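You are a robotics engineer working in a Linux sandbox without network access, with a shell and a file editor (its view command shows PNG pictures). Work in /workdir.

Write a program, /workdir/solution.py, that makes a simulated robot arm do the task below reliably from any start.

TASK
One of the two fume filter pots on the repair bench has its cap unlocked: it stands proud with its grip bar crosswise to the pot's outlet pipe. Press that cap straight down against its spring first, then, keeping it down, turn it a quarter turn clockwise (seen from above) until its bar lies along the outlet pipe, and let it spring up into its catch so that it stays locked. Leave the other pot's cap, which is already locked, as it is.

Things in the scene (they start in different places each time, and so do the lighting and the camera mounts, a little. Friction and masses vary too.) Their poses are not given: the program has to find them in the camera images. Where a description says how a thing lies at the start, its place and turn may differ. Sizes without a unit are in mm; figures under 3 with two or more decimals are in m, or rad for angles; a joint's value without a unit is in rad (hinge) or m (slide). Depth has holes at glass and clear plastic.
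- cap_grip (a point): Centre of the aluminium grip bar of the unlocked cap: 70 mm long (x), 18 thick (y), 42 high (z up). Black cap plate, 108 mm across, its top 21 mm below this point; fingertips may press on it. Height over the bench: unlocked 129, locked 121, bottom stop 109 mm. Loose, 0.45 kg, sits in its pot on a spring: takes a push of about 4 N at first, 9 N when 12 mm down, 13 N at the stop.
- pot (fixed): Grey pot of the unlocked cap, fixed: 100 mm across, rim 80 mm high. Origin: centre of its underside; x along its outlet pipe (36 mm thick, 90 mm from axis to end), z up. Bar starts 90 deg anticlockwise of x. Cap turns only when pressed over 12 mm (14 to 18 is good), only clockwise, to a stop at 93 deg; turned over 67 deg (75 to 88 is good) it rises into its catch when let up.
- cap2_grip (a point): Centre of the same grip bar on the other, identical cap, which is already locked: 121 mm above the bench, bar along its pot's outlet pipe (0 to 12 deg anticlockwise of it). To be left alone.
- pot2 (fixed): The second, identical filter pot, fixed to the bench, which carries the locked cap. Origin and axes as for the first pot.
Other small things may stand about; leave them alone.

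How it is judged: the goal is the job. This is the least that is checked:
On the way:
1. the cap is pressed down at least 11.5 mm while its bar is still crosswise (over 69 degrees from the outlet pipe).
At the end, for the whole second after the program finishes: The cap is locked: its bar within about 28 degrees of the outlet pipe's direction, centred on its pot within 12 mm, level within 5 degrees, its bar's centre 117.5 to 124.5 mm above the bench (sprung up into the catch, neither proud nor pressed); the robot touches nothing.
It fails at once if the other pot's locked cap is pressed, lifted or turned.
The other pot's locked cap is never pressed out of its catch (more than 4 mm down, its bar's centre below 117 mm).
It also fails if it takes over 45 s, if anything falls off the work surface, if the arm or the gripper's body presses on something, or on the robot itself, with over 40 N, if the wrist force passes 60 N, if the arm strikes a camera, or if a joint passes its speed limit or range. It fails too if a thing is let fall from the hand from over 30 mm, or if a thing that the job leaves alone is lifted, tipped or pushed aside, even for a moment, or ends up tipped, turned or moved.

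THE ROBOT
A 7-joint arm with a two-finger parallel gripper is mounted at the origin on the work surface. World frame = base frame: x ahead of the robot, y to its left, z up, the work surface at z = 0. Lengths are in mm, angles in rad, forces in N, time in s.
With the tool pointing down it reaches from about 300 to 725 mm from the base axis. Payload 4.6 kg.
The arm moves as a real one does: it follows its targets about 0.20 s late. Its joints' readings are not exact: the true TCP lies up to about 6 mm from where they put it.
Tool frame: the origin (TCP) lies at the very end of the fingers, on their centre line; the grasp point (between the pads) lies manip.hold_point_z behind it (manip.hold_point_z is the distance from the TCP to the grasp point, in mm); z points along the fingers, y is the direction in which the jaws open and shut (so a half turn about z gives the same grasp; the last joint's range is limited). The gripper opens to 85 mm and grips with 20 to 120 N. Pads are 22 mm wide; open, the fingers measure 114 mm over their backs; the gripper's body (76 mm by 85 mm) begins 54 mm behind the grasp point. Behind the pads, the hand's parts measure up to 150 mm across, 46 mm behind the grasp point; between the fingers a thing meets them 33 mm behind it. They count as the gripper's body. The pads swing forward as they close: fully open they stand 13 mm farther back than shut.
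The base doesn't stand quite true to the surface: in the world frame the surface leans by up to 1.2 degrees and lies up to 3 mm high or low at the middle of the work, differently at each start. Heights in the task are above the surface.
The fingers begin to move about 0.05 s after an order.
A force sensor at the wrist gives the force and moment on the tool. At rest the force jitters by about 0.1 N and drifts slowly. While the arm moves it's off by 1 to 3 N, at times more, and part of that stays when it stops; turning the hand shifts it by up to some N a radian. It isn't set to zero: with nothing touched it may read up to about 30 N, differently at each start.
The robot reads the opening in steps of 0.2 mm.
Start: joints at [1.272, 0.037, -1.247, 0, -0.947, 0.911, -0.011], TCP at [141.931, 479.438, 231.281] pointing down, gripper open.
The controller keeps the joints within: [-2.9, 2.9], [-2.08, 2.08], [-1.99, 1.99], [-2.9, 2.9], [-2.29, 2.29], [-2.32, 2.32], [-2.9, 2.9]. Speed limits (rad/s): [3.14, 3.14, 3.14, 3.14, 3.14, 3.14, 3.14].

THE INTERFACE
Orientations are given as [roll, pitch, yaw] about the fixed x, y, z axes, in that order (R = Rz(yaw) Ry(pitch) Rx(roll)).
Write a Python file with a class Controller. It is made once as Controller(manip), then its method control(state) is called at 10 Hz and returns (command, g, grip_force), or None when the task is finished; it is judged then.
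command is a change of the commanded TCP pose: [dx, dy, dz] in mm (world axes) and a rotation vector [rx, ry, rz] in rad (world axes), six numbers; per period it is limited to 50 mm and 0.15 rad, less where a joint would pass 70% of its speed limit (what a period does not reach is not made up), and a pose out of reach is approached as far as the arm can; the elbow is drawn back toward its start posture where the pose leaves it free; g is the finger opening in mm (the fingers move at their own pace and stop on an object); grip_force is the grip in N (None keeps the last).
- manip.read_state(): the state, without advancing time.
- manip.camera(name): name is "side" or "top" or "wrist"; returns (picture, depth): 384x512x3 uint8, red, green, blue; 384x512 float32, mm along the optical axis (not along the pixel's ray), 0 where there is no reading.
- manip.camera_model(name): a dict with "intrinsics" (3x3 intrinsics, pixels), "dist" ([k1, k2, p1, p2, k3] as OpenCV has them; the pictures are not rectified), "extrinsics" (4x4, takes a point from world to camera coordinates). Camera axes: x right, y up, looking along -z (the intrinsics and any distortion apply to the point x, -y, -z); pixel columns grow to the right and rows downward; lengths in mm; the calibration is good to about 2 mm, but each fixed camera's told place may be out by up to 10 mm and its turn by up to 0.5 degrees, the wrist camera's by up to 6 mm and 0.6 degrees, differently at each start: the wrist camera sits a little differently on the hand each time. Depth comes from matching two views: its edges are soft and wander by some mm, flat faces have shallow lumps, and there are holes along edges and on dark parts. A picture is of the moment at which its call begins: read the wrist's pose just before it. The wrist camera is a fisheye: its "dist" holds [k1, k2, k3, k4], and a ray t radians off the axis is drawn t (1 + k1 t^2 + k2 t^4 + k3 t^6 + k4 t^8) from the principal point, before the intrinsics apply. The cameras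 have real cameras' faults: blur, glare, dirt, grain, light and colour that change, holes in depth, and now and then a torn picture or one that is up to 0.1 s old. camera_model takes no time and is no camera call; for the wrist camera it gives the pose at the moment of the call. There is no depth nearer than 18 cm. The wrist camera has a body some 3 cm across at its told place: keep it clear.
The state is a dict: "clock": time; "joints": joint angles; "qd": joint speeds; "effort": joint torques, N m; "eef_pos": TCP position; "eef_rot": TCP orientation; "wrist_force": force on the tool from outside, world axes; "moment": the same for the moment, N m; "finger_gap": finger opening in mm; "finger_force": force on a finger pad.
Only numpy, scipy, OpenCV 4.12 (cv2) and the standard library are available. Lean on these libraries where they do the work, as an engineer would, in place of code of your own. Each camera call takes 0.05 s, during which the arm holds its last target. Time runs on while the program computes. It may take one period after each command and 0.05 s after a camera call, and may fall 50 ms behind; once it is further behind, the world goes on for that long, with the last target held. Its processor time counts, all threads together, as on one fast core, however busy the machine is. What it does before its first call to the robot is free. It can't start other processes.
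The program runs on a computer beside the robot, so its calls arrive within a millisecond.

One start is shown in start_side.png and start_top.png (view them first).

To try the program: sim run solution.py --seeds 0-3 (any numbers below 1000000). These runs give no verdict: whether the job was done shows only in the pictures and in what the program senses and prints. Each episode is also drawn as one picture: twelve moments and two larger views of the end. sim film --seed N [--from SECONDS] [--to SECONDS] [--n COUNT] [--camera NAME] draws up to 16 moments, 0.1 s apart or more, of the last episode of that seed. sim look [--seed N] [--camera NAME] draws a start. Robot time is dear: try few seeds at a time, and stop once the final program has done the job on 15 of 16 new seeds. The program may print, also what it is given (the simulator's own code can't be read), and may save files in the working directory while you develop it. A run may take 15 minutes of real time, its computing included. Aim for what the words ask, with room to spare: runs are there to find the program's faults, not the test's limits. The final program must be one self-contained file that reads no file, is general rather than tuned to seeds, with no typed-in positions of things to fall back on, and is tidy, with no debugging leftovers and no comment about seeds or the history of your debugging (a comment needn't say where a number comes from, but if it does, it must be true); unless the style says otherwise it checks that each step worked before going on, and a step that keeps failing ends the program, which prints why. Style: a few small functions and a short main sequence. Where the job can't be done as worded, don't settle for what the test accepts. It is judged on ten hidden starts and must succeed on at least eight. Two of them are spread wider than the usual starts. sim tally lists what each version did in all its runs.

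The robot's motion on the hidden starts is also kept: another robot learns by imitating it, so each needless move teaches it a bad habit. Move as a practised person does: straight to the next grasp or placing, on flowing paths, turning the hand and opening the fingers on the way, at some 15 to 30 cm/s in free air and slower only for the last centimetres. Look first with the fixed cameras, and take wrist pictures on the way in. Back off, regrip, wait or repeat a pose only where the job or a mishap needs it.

View /workdir/start_side.png

View /workdir/start_top.png

```bash
cd /workdir; ls -la; sim --help; sim run --help; sim look --help; sim film --help; nproc; python3 -c "import matplotlib; print(matplotlib.__version__)"
```

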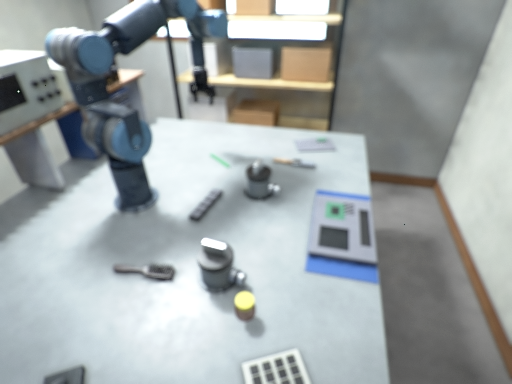

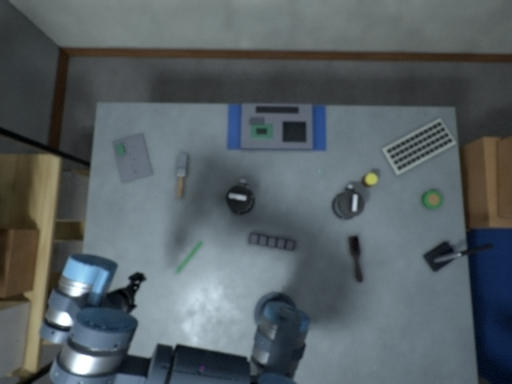

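```text
total 468
drwxr-xr-x  3 agent agent   4096 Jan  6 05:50 .
drwxr-xr-x 23 root  root    4096 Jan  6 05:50 ..
drwxr-xr-x  2 agent agent   4096 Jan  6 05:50 pics
-rw-r--r--  1 agent agent 226248 Jan  1  1970 start_side.png
-rw-r--r--  1 agent agent 233900 Jan  1  1970 start_top.png
usage: sim [-h] {run,look,film,tally} ...

positional arguments:
  {run,look,film,tally}

options:
  -h, --help            show this help message and exit
usage: sim run [-h] [--seeds SEEDS] [--film] program

positional arguments:
  program

options:
  -h, --help     show this help message and exit
  --seeds SEEDS
  --film
usage: sim look [-h] [--seed SEED] [--camera CAMERA]

options:
  -h, --help       show this help message and exit
  --seed SEED
  --camera CAMERA
usage: sim film [-h] [--seed SEED] [--from START] [--to STOP] [--n N]
                [--camera CAMERA]

options:
  -h, --help       show this help message and exit
  --seed SEED
  --from START
  --to STOP
  --n N
  --camera CAMERA
4
Traceback (most recent call last):
  File "<string>", line 1, in <module>
    import matplotlib; print(matplotlib.__version__)
    ^^^^^^^^^^^^^^^^^
ModuleNotFoundError: No module named 'matplotlib'
```

```bash
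cd /workdir; mkdir -p dev; cat > dev/grab.py <<'E'
import numpy as np, pickle, time, os
class Controller:
    def __init__(s,m):
        s.m=m
        print([a for a in dir(m) if not a.startswith('_')], m.hold_point_z)
    def control(s,st):
        d={'st':st}
        for n in ('top','side','wrist'):
            d[n]=[s.m.camera(n) for _ in range(2)]; d[n+'_m']=s.m.camera_model(n)
        i=0
        while os.path.exists(f'/workdir/dev/g{i}.pkl'): i+=1
        pickle.dump(d,open(f'/workdir/dev/g{i}.pkl','wb'))
        if i==0:
            print(st)
            for n in ('top','side','wrist'): print(n,d[n+'_m'])
        return None
E
sim run dev/grab.py --seeds 0-5; ls dev pics
```

```text
seed 0: ran (1.6 s)
  peaks (forces smoothed over 0.04 s; joint_speed as a share of its limit): {'wrist_N': 0.07, 'joint_speed': 0.0}
  printed:
    ['Unreachable', 'camera', 'camera_model', 'hold_point_z', 'read_state'] 18.700000000000003
    {'clock': 0.0, 'joints': array([ 1.27168843e+00,  3.71754832e-02, -1.24700883e+00,  6.38181388e-05,
           -9.47187871e-01,  9.10664619e-01, -1.12766563e-02]), 'qd': array([-3.58762452e-03, -1.49408206e-03, -1.73456230e-03,  2.05454146e-05,
            1.72355002e-03,  6.12975236e-03,  7.68668889e-04]), 'effort': array([-1.88614139e-01, -5.08185814e+01,  5.26831159e+01, -2.46195871e+00,
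            7.06953369e+00,  1.87175986e-02,  6.40326997e-02]), 'eef_pos': array([141.87275751, 479.33056321, 231.11866853]), 'eef_rot': array([-3.14152645e+00,  4.43431118e-04,  1.28294926e+00]), 'wrist_force': array([  7.85459641,  15.39814538, -25.81113266]), 'moment': array([ 0.38149102, -0.47889639, -0.17154206]), 'finger_force': 0.0, 'finger_gap': 85.412}
    top {'intrinsics': array([[277.78133333,   0.        , 269.644     ],
           [  0.        , 277.78133333, 194.46533333],
           [  0.        ,   0.        ,   1.        ]]), 'dist': array([0., 0., 0., 0., 0.]), 'extrinsics': array([[-1.01810611e-02, -9.99903671e-01, -9.43373099e-03,
             2.75434862e+01],
           [ 9.93020611e-01, -1.12186623e-02,  1.17406164e-01,
            -5.03577580e+02],
           [-1.17500689e-01, -8.17256998e-03,  9.93039172e-01,
            -1.18620721e+03],
           [ 0.00000000e+00,  0.00000000e+00,  0.00000000e+00,
             1.00000000e+00]])}
    side {'intrinsics': array([[313.048,   0.   , 253.236],
           [  0.   , 312.592, 189.604],
           [  0.   ,   0.   ,   1.   ]]), 'dist': array([-0.05383,  0.0624 ,  0.00013,  0.00065, -0.02057]), 'extrinsics': array([[ 9.68917865e-01,  2.47241171e-01,  8.36506502e-03,
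            -4.84244737e+02],
           [-1.39432139e-01,  5.17866798e-01,  8.44021716e-01,
            -3.09084850e+01],
           [ 2.04344928e-01, -8.18954078e-01,  5.36243758e-01,
            -1.27364827e+03],
           [ 0.00000000e+00,  0.00000000e+00,  0.00000000e+00,
             1.00000000e+00]])}
    wrist {'intrinsics': array([[335.44,   0.  , 255.5 ],
           [  0.  , 335.2 , 191.5 ],
           [  0.  ,   0.  ,   1.  ]]), 'dist': array([-0.012,  0.   ,  0.   ,  0.   ]), 'extrinsics': array([[ 9.58587757e-01, -2.84792731e-01,  1.61617196e-03,
            -7.28572025e+00],
           [ 2.74021520e-01,  9.20756853e-01, -2.77703121e-01,
            -4.43517563e+02],
           [ 7.75997289e-02,  2.66645678e-01,  9.60665584e-01,
            -5.18074162e+02],
           [ 0.00000000e+00,  0.00000000e+00,  0.00000000e+00,
             1.00000000e+00]])}
seed 1: ran (1.6 s)
  peaks (forces smoothed over 0.04 s; joint_speed as a share of its limit): {'wrist_N': 0.03, 'joint_speed': 0.0}
  printed:
    ['Unreachable', 'camera', 'camera_model', 'hold_point_z', 'read_state'] 18.700000000000003
seed 2: ran (1.6 s)
  peaks (forces smoothed over 0.04 s; joint_speed as a share of its limit): {'wrist_N': 0.03, 'joint_speed': 0.0}
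  printed:
    ['Unreachable', 'camera', 'camera_model', 'hold_point_z', 'read_state'] 18.700000000000003
seed 3: ran (1.6 s)
  peaks (forces smoothed over 0.04 s; joint_speed as a share of its limit): {'wrist_N': 0.03, 'joint_speed': 0.0}
  printed:
    ['Unreachable', 'camera', 'camera_model', 'hold_point_z', 'read_state'] 18.700000000000003
seed 4: ran (1.6 s)
  peaks (forces smoothed over 0.04 s; joint_speed as a share of its limit): {'wrist_N': 0.04, 'joint_speed': 0.0}
  printed:
    ['Unreachable', 'camera', 'camera_model', 'hold_point_z', 'read_state'] 18.700000000000003
seed 5: ran (1.6 s)
  peaks (forces smoothed over 0.04 s; joint_speed as a share of its limit): {'wrist_N': 0.03, 'joint_speed': 0.0}
  printed:
    ['Unreachable', 'camera', 'camera_model', 'hold_point_z', 'read_state'] 18.700000000000003
6 run
dev:
g0.pkl
g1.pkl
g2.pkl
g3.pkl
g4.pkl
g5.pkl
grab.py

pics:
```

```bash
cd /workdir; cat > dev/v.py <<'E'
import pickle,numpy as np,cv2
from scipy.spatial.transform import Rotation as R
def cloud(dep,m):
    K=m['intrinsics'];u,v=np.meshgrid(np.arange(512.),np.arange(384.))
    p=cv2.undistortPoints(np.stack([u,v],-1).reshape(-1,1,2),K,m['dist']).reshape(384,512,2)
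    c=np.stack([p[...,0]*dep,-p[...,1]*dep,-dep],-1)
    T=np.linalg.inv(m['extrinsics']);return c@T[:3,:3].T+T[:3,3]
rows=[]
for i in range(6):
    d=pickle.load(open(f'dev/g{i}.pkl','rb'))
    im,dep=d['top'][0];P=cloud(dep,d['top_m'])
    h=cv2.applyColorMap(np.clip((P[...,2]+20)*1.5,0,255).astype('u1'),cv2.COLORMAP_TURBO);h[dep==0]=0
    r=np.hstack([im[110:290,130:430,::-1],h[110:290,130:430]])
    rows.append(cv2.resize(r,None,fx=2.5,fy=2.5,interpolation=cv2.INTER_CUBIC))
    st=d['st'];T=np.eye(4);T[:3,:3]=R.from_euler('xyz',st['eef_rot']).as_matrix();T[:3,3]=st['eef_pos']
    print(np.round(np.linalg.inv(T)@np.linalg.inv(d['wrist_m']['extrinsics']),3), np.linalg.inv(d['top_m']['extrinsics'])[:3,3],np.linalg.inv(d['side_m']['extrinsics'])[:3,3])
cv2.imwrite('dev/a.png',np.vstack(rows[:3]));cv2.imwrite('dev/b.png',np.vstack(rows[3:]))
cv2.imwrite('dev/c.png',np.hstack([d['wrist'][0][0][...,::-1],cv2.applyColorMap((d['wrist'][0][1]/3).astype('u1'),cv2.COLORMAP_TURBO)]))
E
python3 dev/v.py
```

View /workdir/dev/a.png

View /workdir/dev/b.png

View /workdir/dev/c.png

```text
[[-1.00000e-03  9.61000e-01  2.77000e-01  6.99880e+01]
 [ 1.00000e+00  1.00000e-03 -1.00000e-03  7.24900e+00]
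 [-2.00000e-03  2.77000e-01 -9.61000e-01 -1.43454e+02]
 [ 0.00000e+00  0.00000e+00  0.00000e+00  1.00000e+00]] [ 360.96317378   12.19700469 1237.33317542] [ 725.14730539 -907.327735    713.12410812]
[[-1.00000e-03  9.61000e-01  2.77000e-01  6.99380e+01]
 [ 1.00000e+00  1.00000e-03 -1.00000e-03  7.28500e+00]
 [-2.00000e-03  2.77000e-01 -9.61000e-01 -1.43386e+02]
 [ 0.00000e+00  0.00000e+00  0.00000e+00  1.00000e+00]] [ 348.57894398   35.58537483 1261.51524462] [ 719.3198311  -889.45514003  745.81543328]
[[-1.00000e-03  9.61000e-01  2.77000e-01  6.99520e+01]
 [ 1.00000e+00  1.00000e-03 -1.00000e-03  7.25900e+00]
 [-2.00000e-03  2.77000e-01 -9.61000e-01 -1.43449e+02]
 [ 0.00000e+00  0.00000e+00  0.00000e+00  1.00000e+00]] [ 358.85289423   39.42867888 1254.80400082] [ 736.74465502 -884.61180215  732.67763661]
[[-1.00000e-03  9.61000e-01  2.77000e-01  6.99900e+01]
 [ 1.00000e+00  1.00000e-03 -1.00000e-03  7.26600e+00]
 [-2.00000e-03  2.77000e-01 -9.61000e-01 -1.43473e+02]
 [ 0.00000e+00  0.00000e+00  0.00000e+00  1.00000e+00]] [ 340.57096845   29.29314743 1257.51122025] [ 690.03209619 -875.79533104  720.17417842]
[[-1.00000e-03  9.61000e-01  2.77000e-01  6.99150e+01]
 [ 1.00000e+00  1.00000e-03 -1.00000e-03  7.26900e+00]
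 [-2.00000e-03  2.77000e-01 -9.61000e-01 -1.43451e+02]
 [ 0.00000e+00  0.00000e+00  0.00000e+00  1.00000e+00]] [ 354.73010848   28.80543886 1258.94521002] [ 748.88405981 -911.2793472   753.79606157]
[[-1.00000e-03  9.61000e-01  2.77000e-01  6.99910e+01]
 [ 1.00000e+00  1.00000e-03 -1.00000e-03  7.26800e+00]
 [-2.00000e-03  2.77000e-01 -9.61000e-01 -1.43463e+02]
 [ 0.00000e+00  0.00000e+00  0.00000e+00  1.00000e+00]] [ 350.57090056   27.23367548 1242.40223132] [ 705.67831484 -901.7497373   726.60665388]
```

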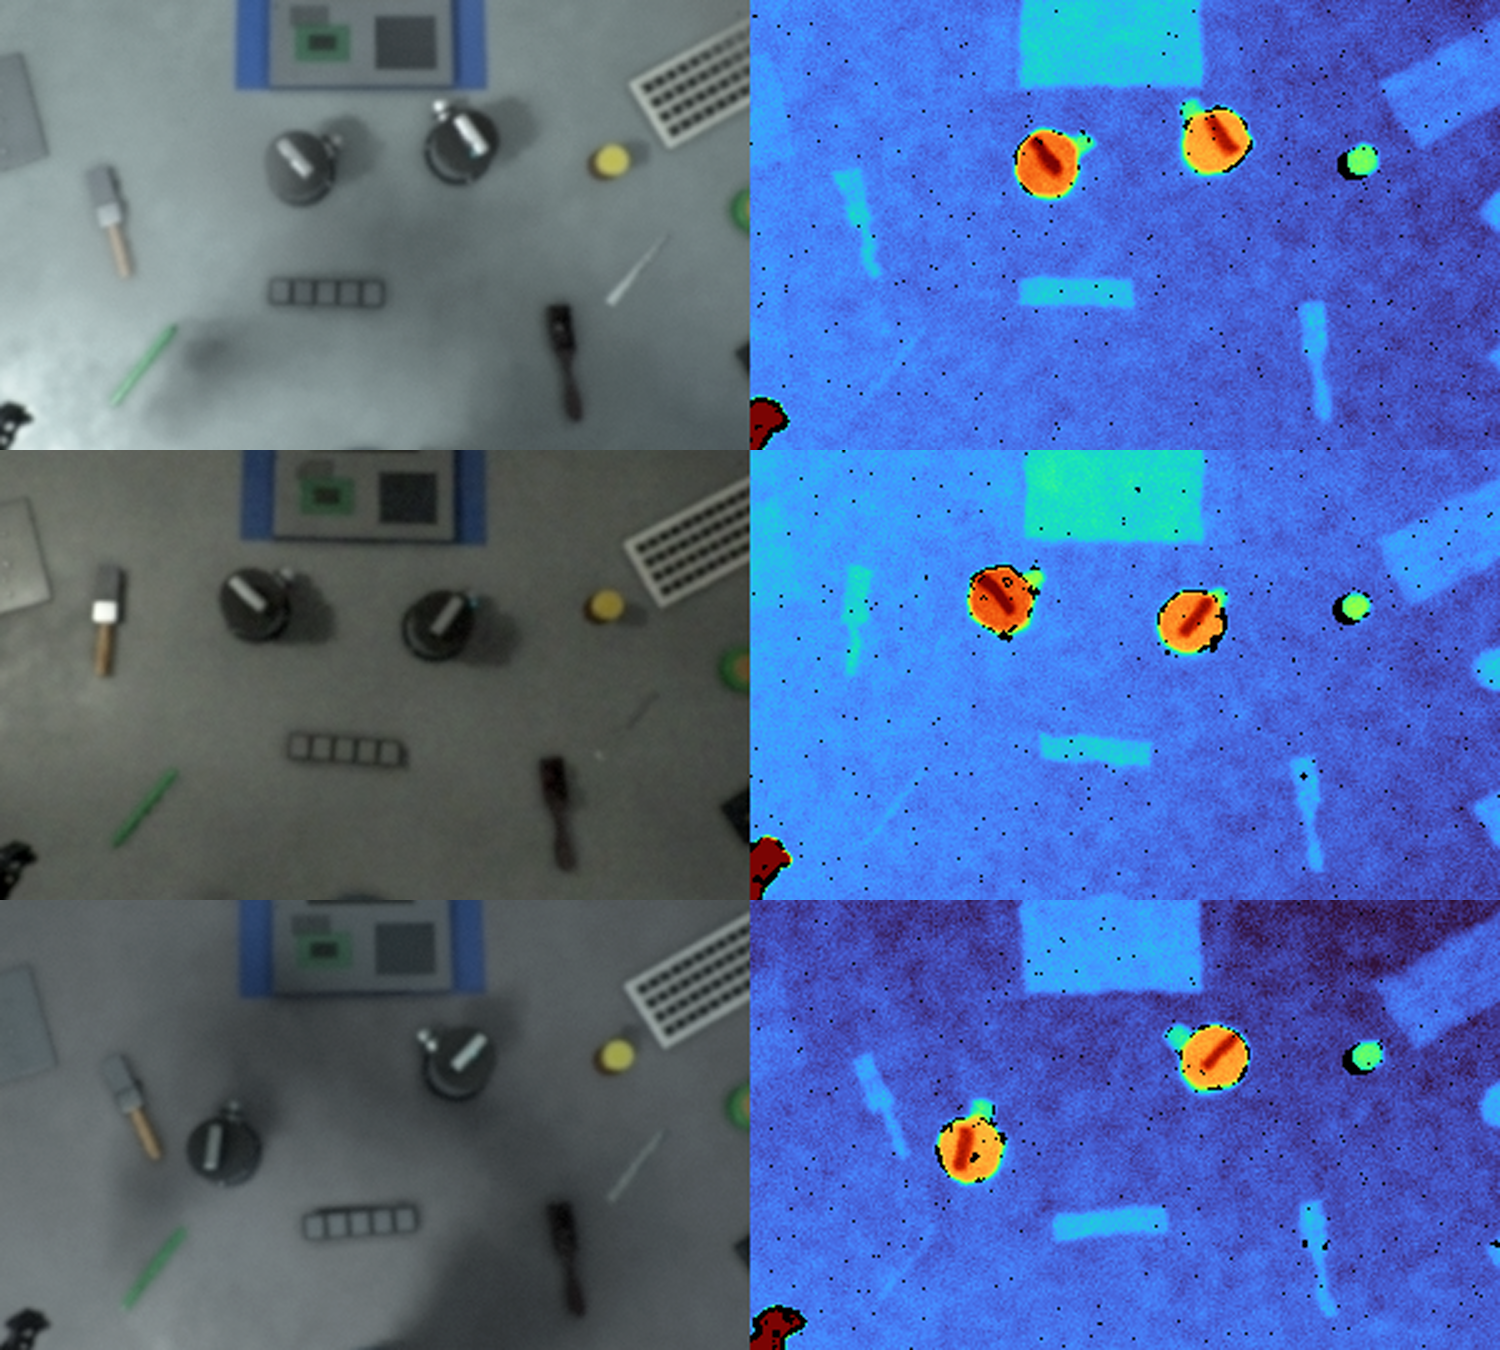

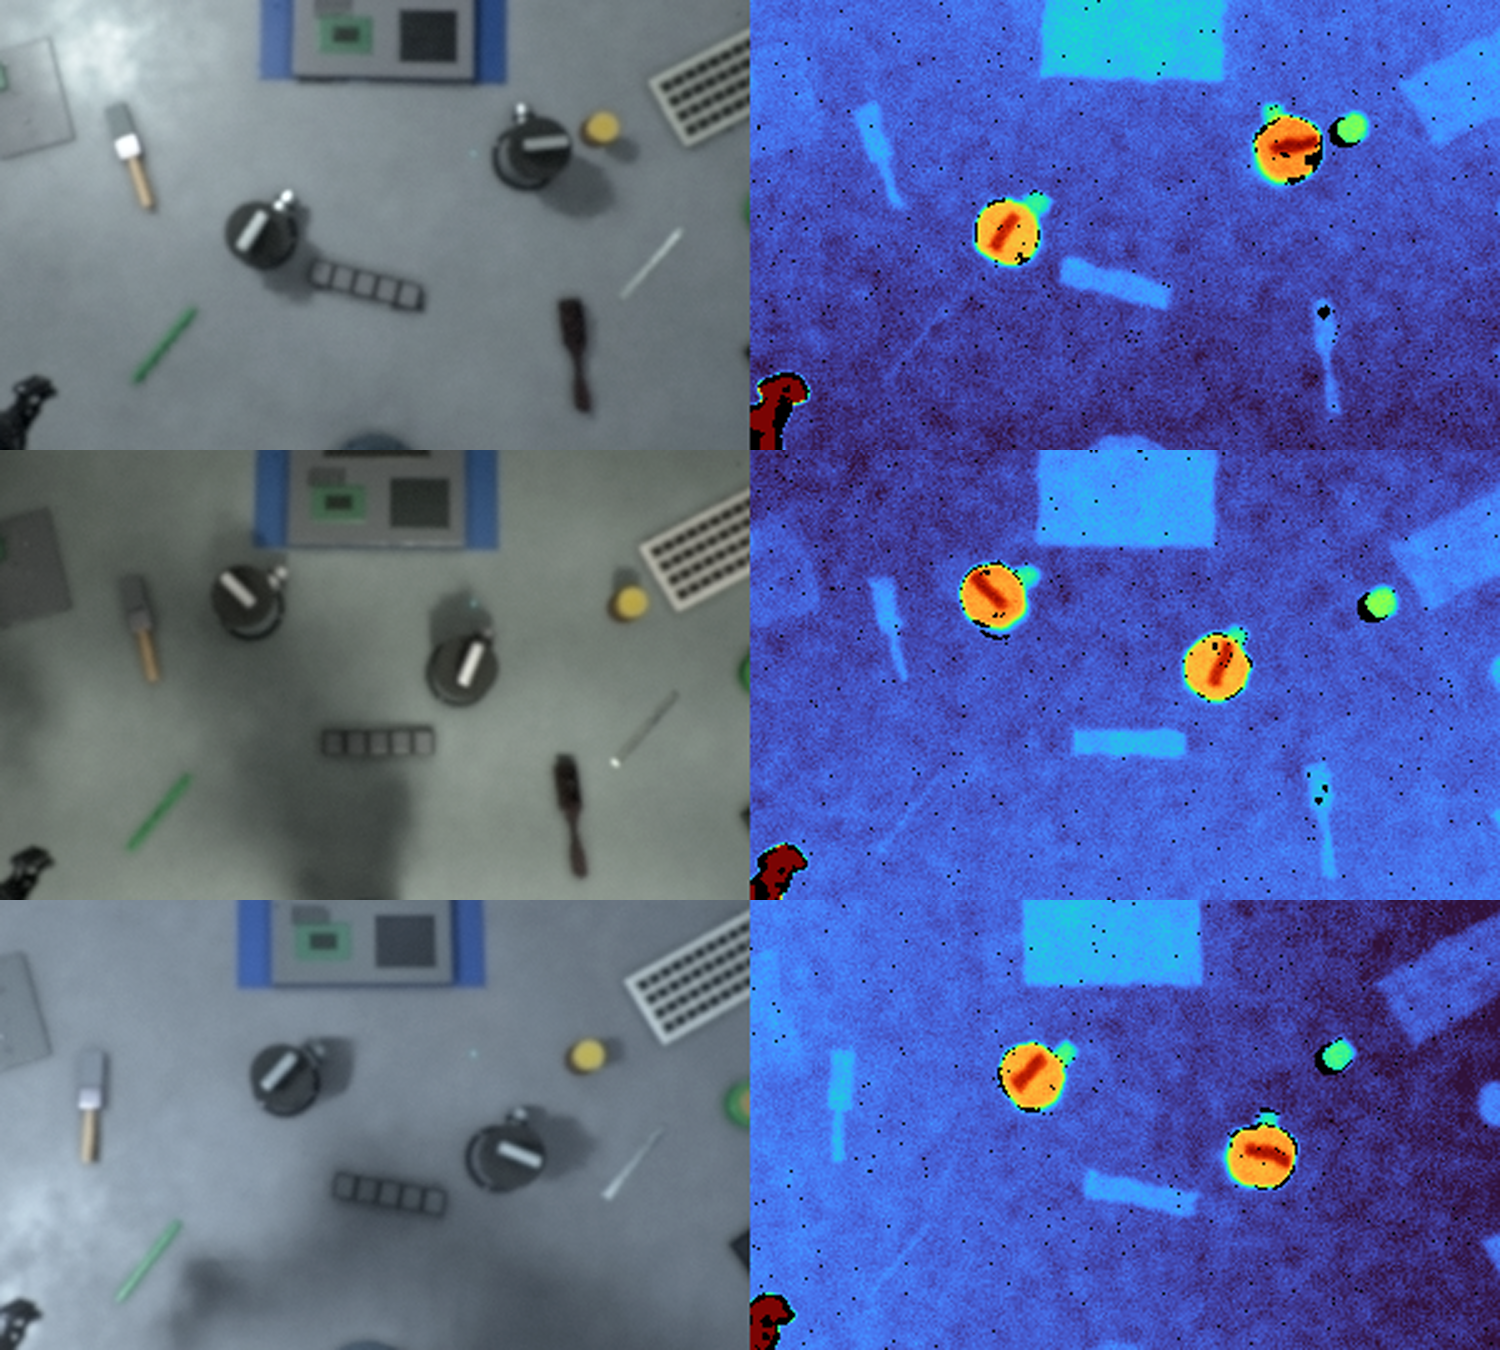

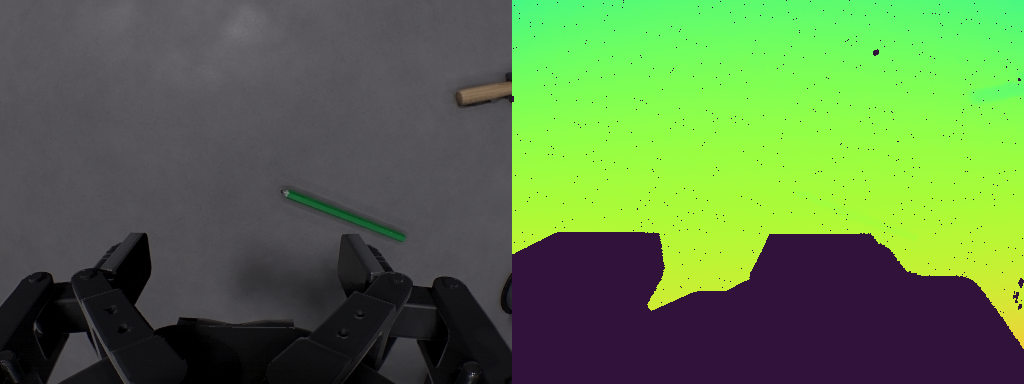

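```bash
cd /workdir; cat > dev/top.py <<'E'
import numpy as np,cv2
def cloud(depth, model):
    v,u=np.nonzero(depth>0)
    px=np.stack([u,v],-1).astype(np.float32)[:,None]
    und=cv2.fisheye.undistortPoints if len(model['dist'])==4 else cv2.undistortPoints
    xy=und(px,model['intrinsics'],np.asarray(model['dist']))[:,0]
    d=depth[v,u]
    T=np.linalg.inv(model['extrinsics'])
    return np.stack([xy[:,0]*d,-xy[:,1]*d,-d],-1)@T[:3,:3].T+T[:3,3]
def level(p):
    r=np.hypot(p[:,0],p[:,1]); p=p[(r>250)&(r<800)&(p[:,0]>0)]
    A=np.c_[p[:,:2],np.ones(len(p))]; c=np.zeros(3)
    for tol in (35,12,6,4):
        k=abs(p[:,2]-A@c)<tol; c=np.linalg.lstsq(A[k],p[k,2],rcond=None)[0]
    return A[:,:2],p[:,2]-A@c,c
def caps(depth,model):
    from scipy import ndimage as ni
    xy,h,c=level(cloud(depth,model))
    hi=h>85
    cell=((xy[hi]+800)/8).astype(int); g=np.zeros((201,201),bool); g[cell[:,0],cell[:,1]]=1
    lab,n=ni.label(g,np.ones((3,3))); l=lab[cell[:,0],cell[:,1]]
    out=[]
    for i in range(1,n+1):
        q,z=xy[hi][l==i],h[hi][l==i]
        if len(q)<100: continue
        (cc,rad)=cv2.minEnclosingCircle(q.astype('f4'))
        plate=np.median(z); bar=q[z>plate+24]
        if len(bar)<10: print('nobar',len(q),rad,plate); continue
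        ctr=bar.mean(0); w,v=np.linalg.eigh(np.cov(bar.T)); ax=v[:,1]
        d=xy-ctr; a,b=d@ax,d@[-ax[1],ax[0]]
        pipe=(h>35)&(h<70)
        cnt=lambda s,t:int((pipe&(s>64)&(s<92)&(abs(t)<18)).sum())
        print(len(q),'rad %.0f plate %.1f top %.1f'%(rad,plate,np.percentile(z,96)),len(bar),ctr.round(1),np.round(cc,1),np.sqrt(12*w).round(),'ang %.1f'%(np.degrees(np.arctan2(ax[1],ax[0]))%180),'along',cnt(a,b),cnt(-a,b),'cross',cnt(b,a),cnt(-b,a), 'bench %.1f'%(c@[*ctr,1]))
        out.append((ctr,np.arctan2(ax[1],ax[0])%np.pi,max(cnt(b,a),cnt(-b,a))-max(cnt(a,b),cnt(-a,b))))
    return out
if __name__=='__main__':
    import pickle,time
    for i in range(6):
        d=pickle.load(open(f'dev/g{i}.pkl','rb'));print(i)
        for k in range(2):
            t=time.time();caps(d['top'][k][1],d['top_m'])
        print(time.time()-t)
E
python3 dev/top.py
```

```text
0
10997 rad 180 plate 675.5 top 737.4 3970 [149.5 352.3] [190.  378.5] [ 96. 108.] ang 21.9 along 0 0 cross 0 0 bench 6.5
488 rad 56 plate 108.4 top 148.8 73 [578.6 104.9] [581.5 108.8] [19. 62.] ang 37.7 along 0 1 cross 24 0 bench 2.7
467 rad 55 plate 101.3 top 142.0 75 [ 613.2 -176. ] [ 616.3 -174.8] [19. 65.] ang 32.6 along 0 33 cross 1 0 bench -0.9
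10960 rad 172 plate 675.6 top 737.1 3966 [149.4 352.1] [180.6 374.9] [ 97. 108.] ang 23.3 along 0 0 cross 0 0 bench 6.6
456 rad 54 plate 108.7 top 147.9 67 [580.3 106.6] [576.9 107.9] [18. 58.] ang 38.5 along 0 0 cross 30 0 bench 2.7
467 rad 56 plate 101.1 top 140.9 78 [ 613.7 -177.6] [ 616.9 -175.3] [20. 65.] ang 32.9 along 0 34 cross 1 0 bench -1.1
0.09187769889831543
1
10689 rad 177 plate 686.7 top 739.0 3644 [139.4 358.8] [147.6 393.2] [ 83. 120.] ang 163.2 along 0 0 cross 0 0 bench 8.9
434 rad 54 plate 101.1 top 138.9 73 [ 571.1 -132.9] [ 574.3 -130. ] [17. 73.] ang 142.9 along 0 18 cross 0 0 bench 4.3
455 rad 55 plate 108.6 top 147.8 72 [601.4 193.1] [604.9 194.7] [17. 75.] ang 40.8 along 0 1 cross 25 0 bench 9.5
10865 rad 181 plate 689.3 top 738.9 3660 [138.9 358.1] [181.8 376.6] [ 84. 119.] ang 162.3 along 0 0 cross 0 0 bench 8.9
412 rad 56 plate 100.6 top 137.7 82 [ 572.5 -134.3] [ 572.3 -132.3] [19. 72.] ang 146.0 along 0 13 cross 0 0 bench 4.4
443 rad 54 plate 108.9 top 147.5 62 [603.2 193.9] [605.  195.1] [15. 70.] ang 45.5 along 3 0 cross 0 29 bench 9.6
0.0980675220489502
2
10014 rad 172 plate 671.7 top 735.6 3704 [135.5 357. ] [169.2 378.2] [ 97. 112.] ang 37.6 along 0 0 cross 0 0 bench 5.1
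448 rad 53 plate 100.5 top 139.9 82 [430.  263.9] [431.8 262.3] [20. 67.] ang 170.8 along 0 42 cross 0 1 bench -1.2
487 rad 57 plate 107.6 top 145.1 62 [ 580.3 -156.2] [ 577.5 -155.9] [16. 71.] ang 134.5 along 0 4 cross 0 35 bench -6.9
9938 rad 173 plate 673.0 top 735.8 3580 [135.9 358.2] [158.6 386.5] [ 95. 107.] ang 27.6 along 0 0 cross 0 0 bench 4.9
458 rad 53 plate 101.0 top 140.5 85 [428.3 264.4] [431.5 261.4] [20. 70.] ang 167.6 along 0 39 cross 0 0 bench -1.4
475 rad 58 plate 107.9 top 146.3 57 [ 580.5 -153.8] [ 579.8 -152.9] [14. 68.] ang 133.9 along 0 1 cross 0 31 bench -7.1
0.0768439769744873
3
11185 rad 183 plate 709.2 top 754.8 3687 [120.5 360.4] [159.4 373.6] [ 79. 138.] ang 161.9 along 0 0 cross 0 0 bench -12.3
446 rad 53 plate 101.6 top 140.6 63 [431.6 201.5] [435.8 202.6] [17. 65.] ang 149.3 along 0 43 cross 0 3 bench -6.4
447 rad 55 plate 108.6 top 148.4 76 [ 583.7 -268.7] [ 589.8 -273.6] [18. 71.] ang 100.2 along 0 0 cross 0 29 bench -3.5
11157 rad 186 plate 709.2 top 754.3 3671 [120.7 360.9] [154.8 381.7] [ 78. 138.] ang 162.4 along 0 0 cross 0 0 bench -11.9
437 rad 53 plate 102.1 top 141.2 62 [431.4 203.2] [435.5 202.5] [17. 63.] ang 150.9 along 0 36 cross 0 1 bench -6.2
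467 rad 55 plate 108.4 top 149.8 81 [ 583.4 -270.5] [ 590.4 -273.6] [19. 71.] ang 98.7 along 0 0 cross 0 32 bench -3.5
0.09601926803588867
4
10208 rad 177 plate 683.6 top 735.5 3430 [130.4 359.9] [170.6 380.3] [ 85. 118.] ang 160.5 along 0 0 cross 0 0 bench 0.3
447 rad 53 plate 99.8 top 138.5 69 [ 487.2 -153.9] [ 488.8 -153.7] [17. 72.] ang 158.0 along 0 17 cross 1 0 bench -3.5
459 rad 55 plate 108.6 top 146.9 66 [606.5 229.2] [609.3 227.5] [16. 72.] ang 44.2 along 0 3 cross 33 0 bench -6.6
10230 rad 174 plate 683.5 top 735.5 3447 [130.6 359.8] [152.2 390.2] [ 85. 118.] ang 160.8 along 0 0 cross 0 0 bench 0.3
436 rad 52 plate 100.3 top 139.1 69 [ 487.4 -154.8] [ 488.2 -153.4] [17. 68.] ang 156.6 along 0 20 cross 0 0 bench -3.6
470 rad 57 plate 109.3 top 148.6 72 [605.7 228.6] [607.8 230.5] [17. 73.] ang 41.0 along 0 1 cross 32 0 bench -6.7
0.08086991310119629
5
10785 rad 181 plate 681.7 top 736.2 3609 [139.7 355.5] [175.5 383.4] [ 88. 107.] ang 168.3 along 0 0 cross 0 0 bench 1.5
495 rad 55 plate 108.9 top 150.4 79 [ 404.7 -242.9] [ 403.5 -243.7] [20. 70.] ang 72.1 along 0 0 cross 0 20 bench -9.4
457 rad 53 plate 101.6 top 139.8 77 [545.4 139.5] [546.7 139.7] [20. 67.] ang 137.3 along 0 30 cross 0 0 bench -2.7
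10829 rad 182 plate 681.1 top 736.3 3654 [139.6 355.3] [174.9 385.3] [ 88. 108.] ang 165.6 along 0 0 cross 0 0 bench 1.4
515 rad 57 plate 109.0 top 149.9 83 [ 406.5 -242.3] [ 407.9 -243.3] [20. 70.] ang 68.6 along 0 2 cross 0 25 bench -9.4
441 rad 52 plate 101.1 top 140.7 76 [546.2 137.3] [546.5 139.2] [21. 63.] ang 137.0 along 0 32 cross 0 3 bench -2.7
0.09676551818847656
```

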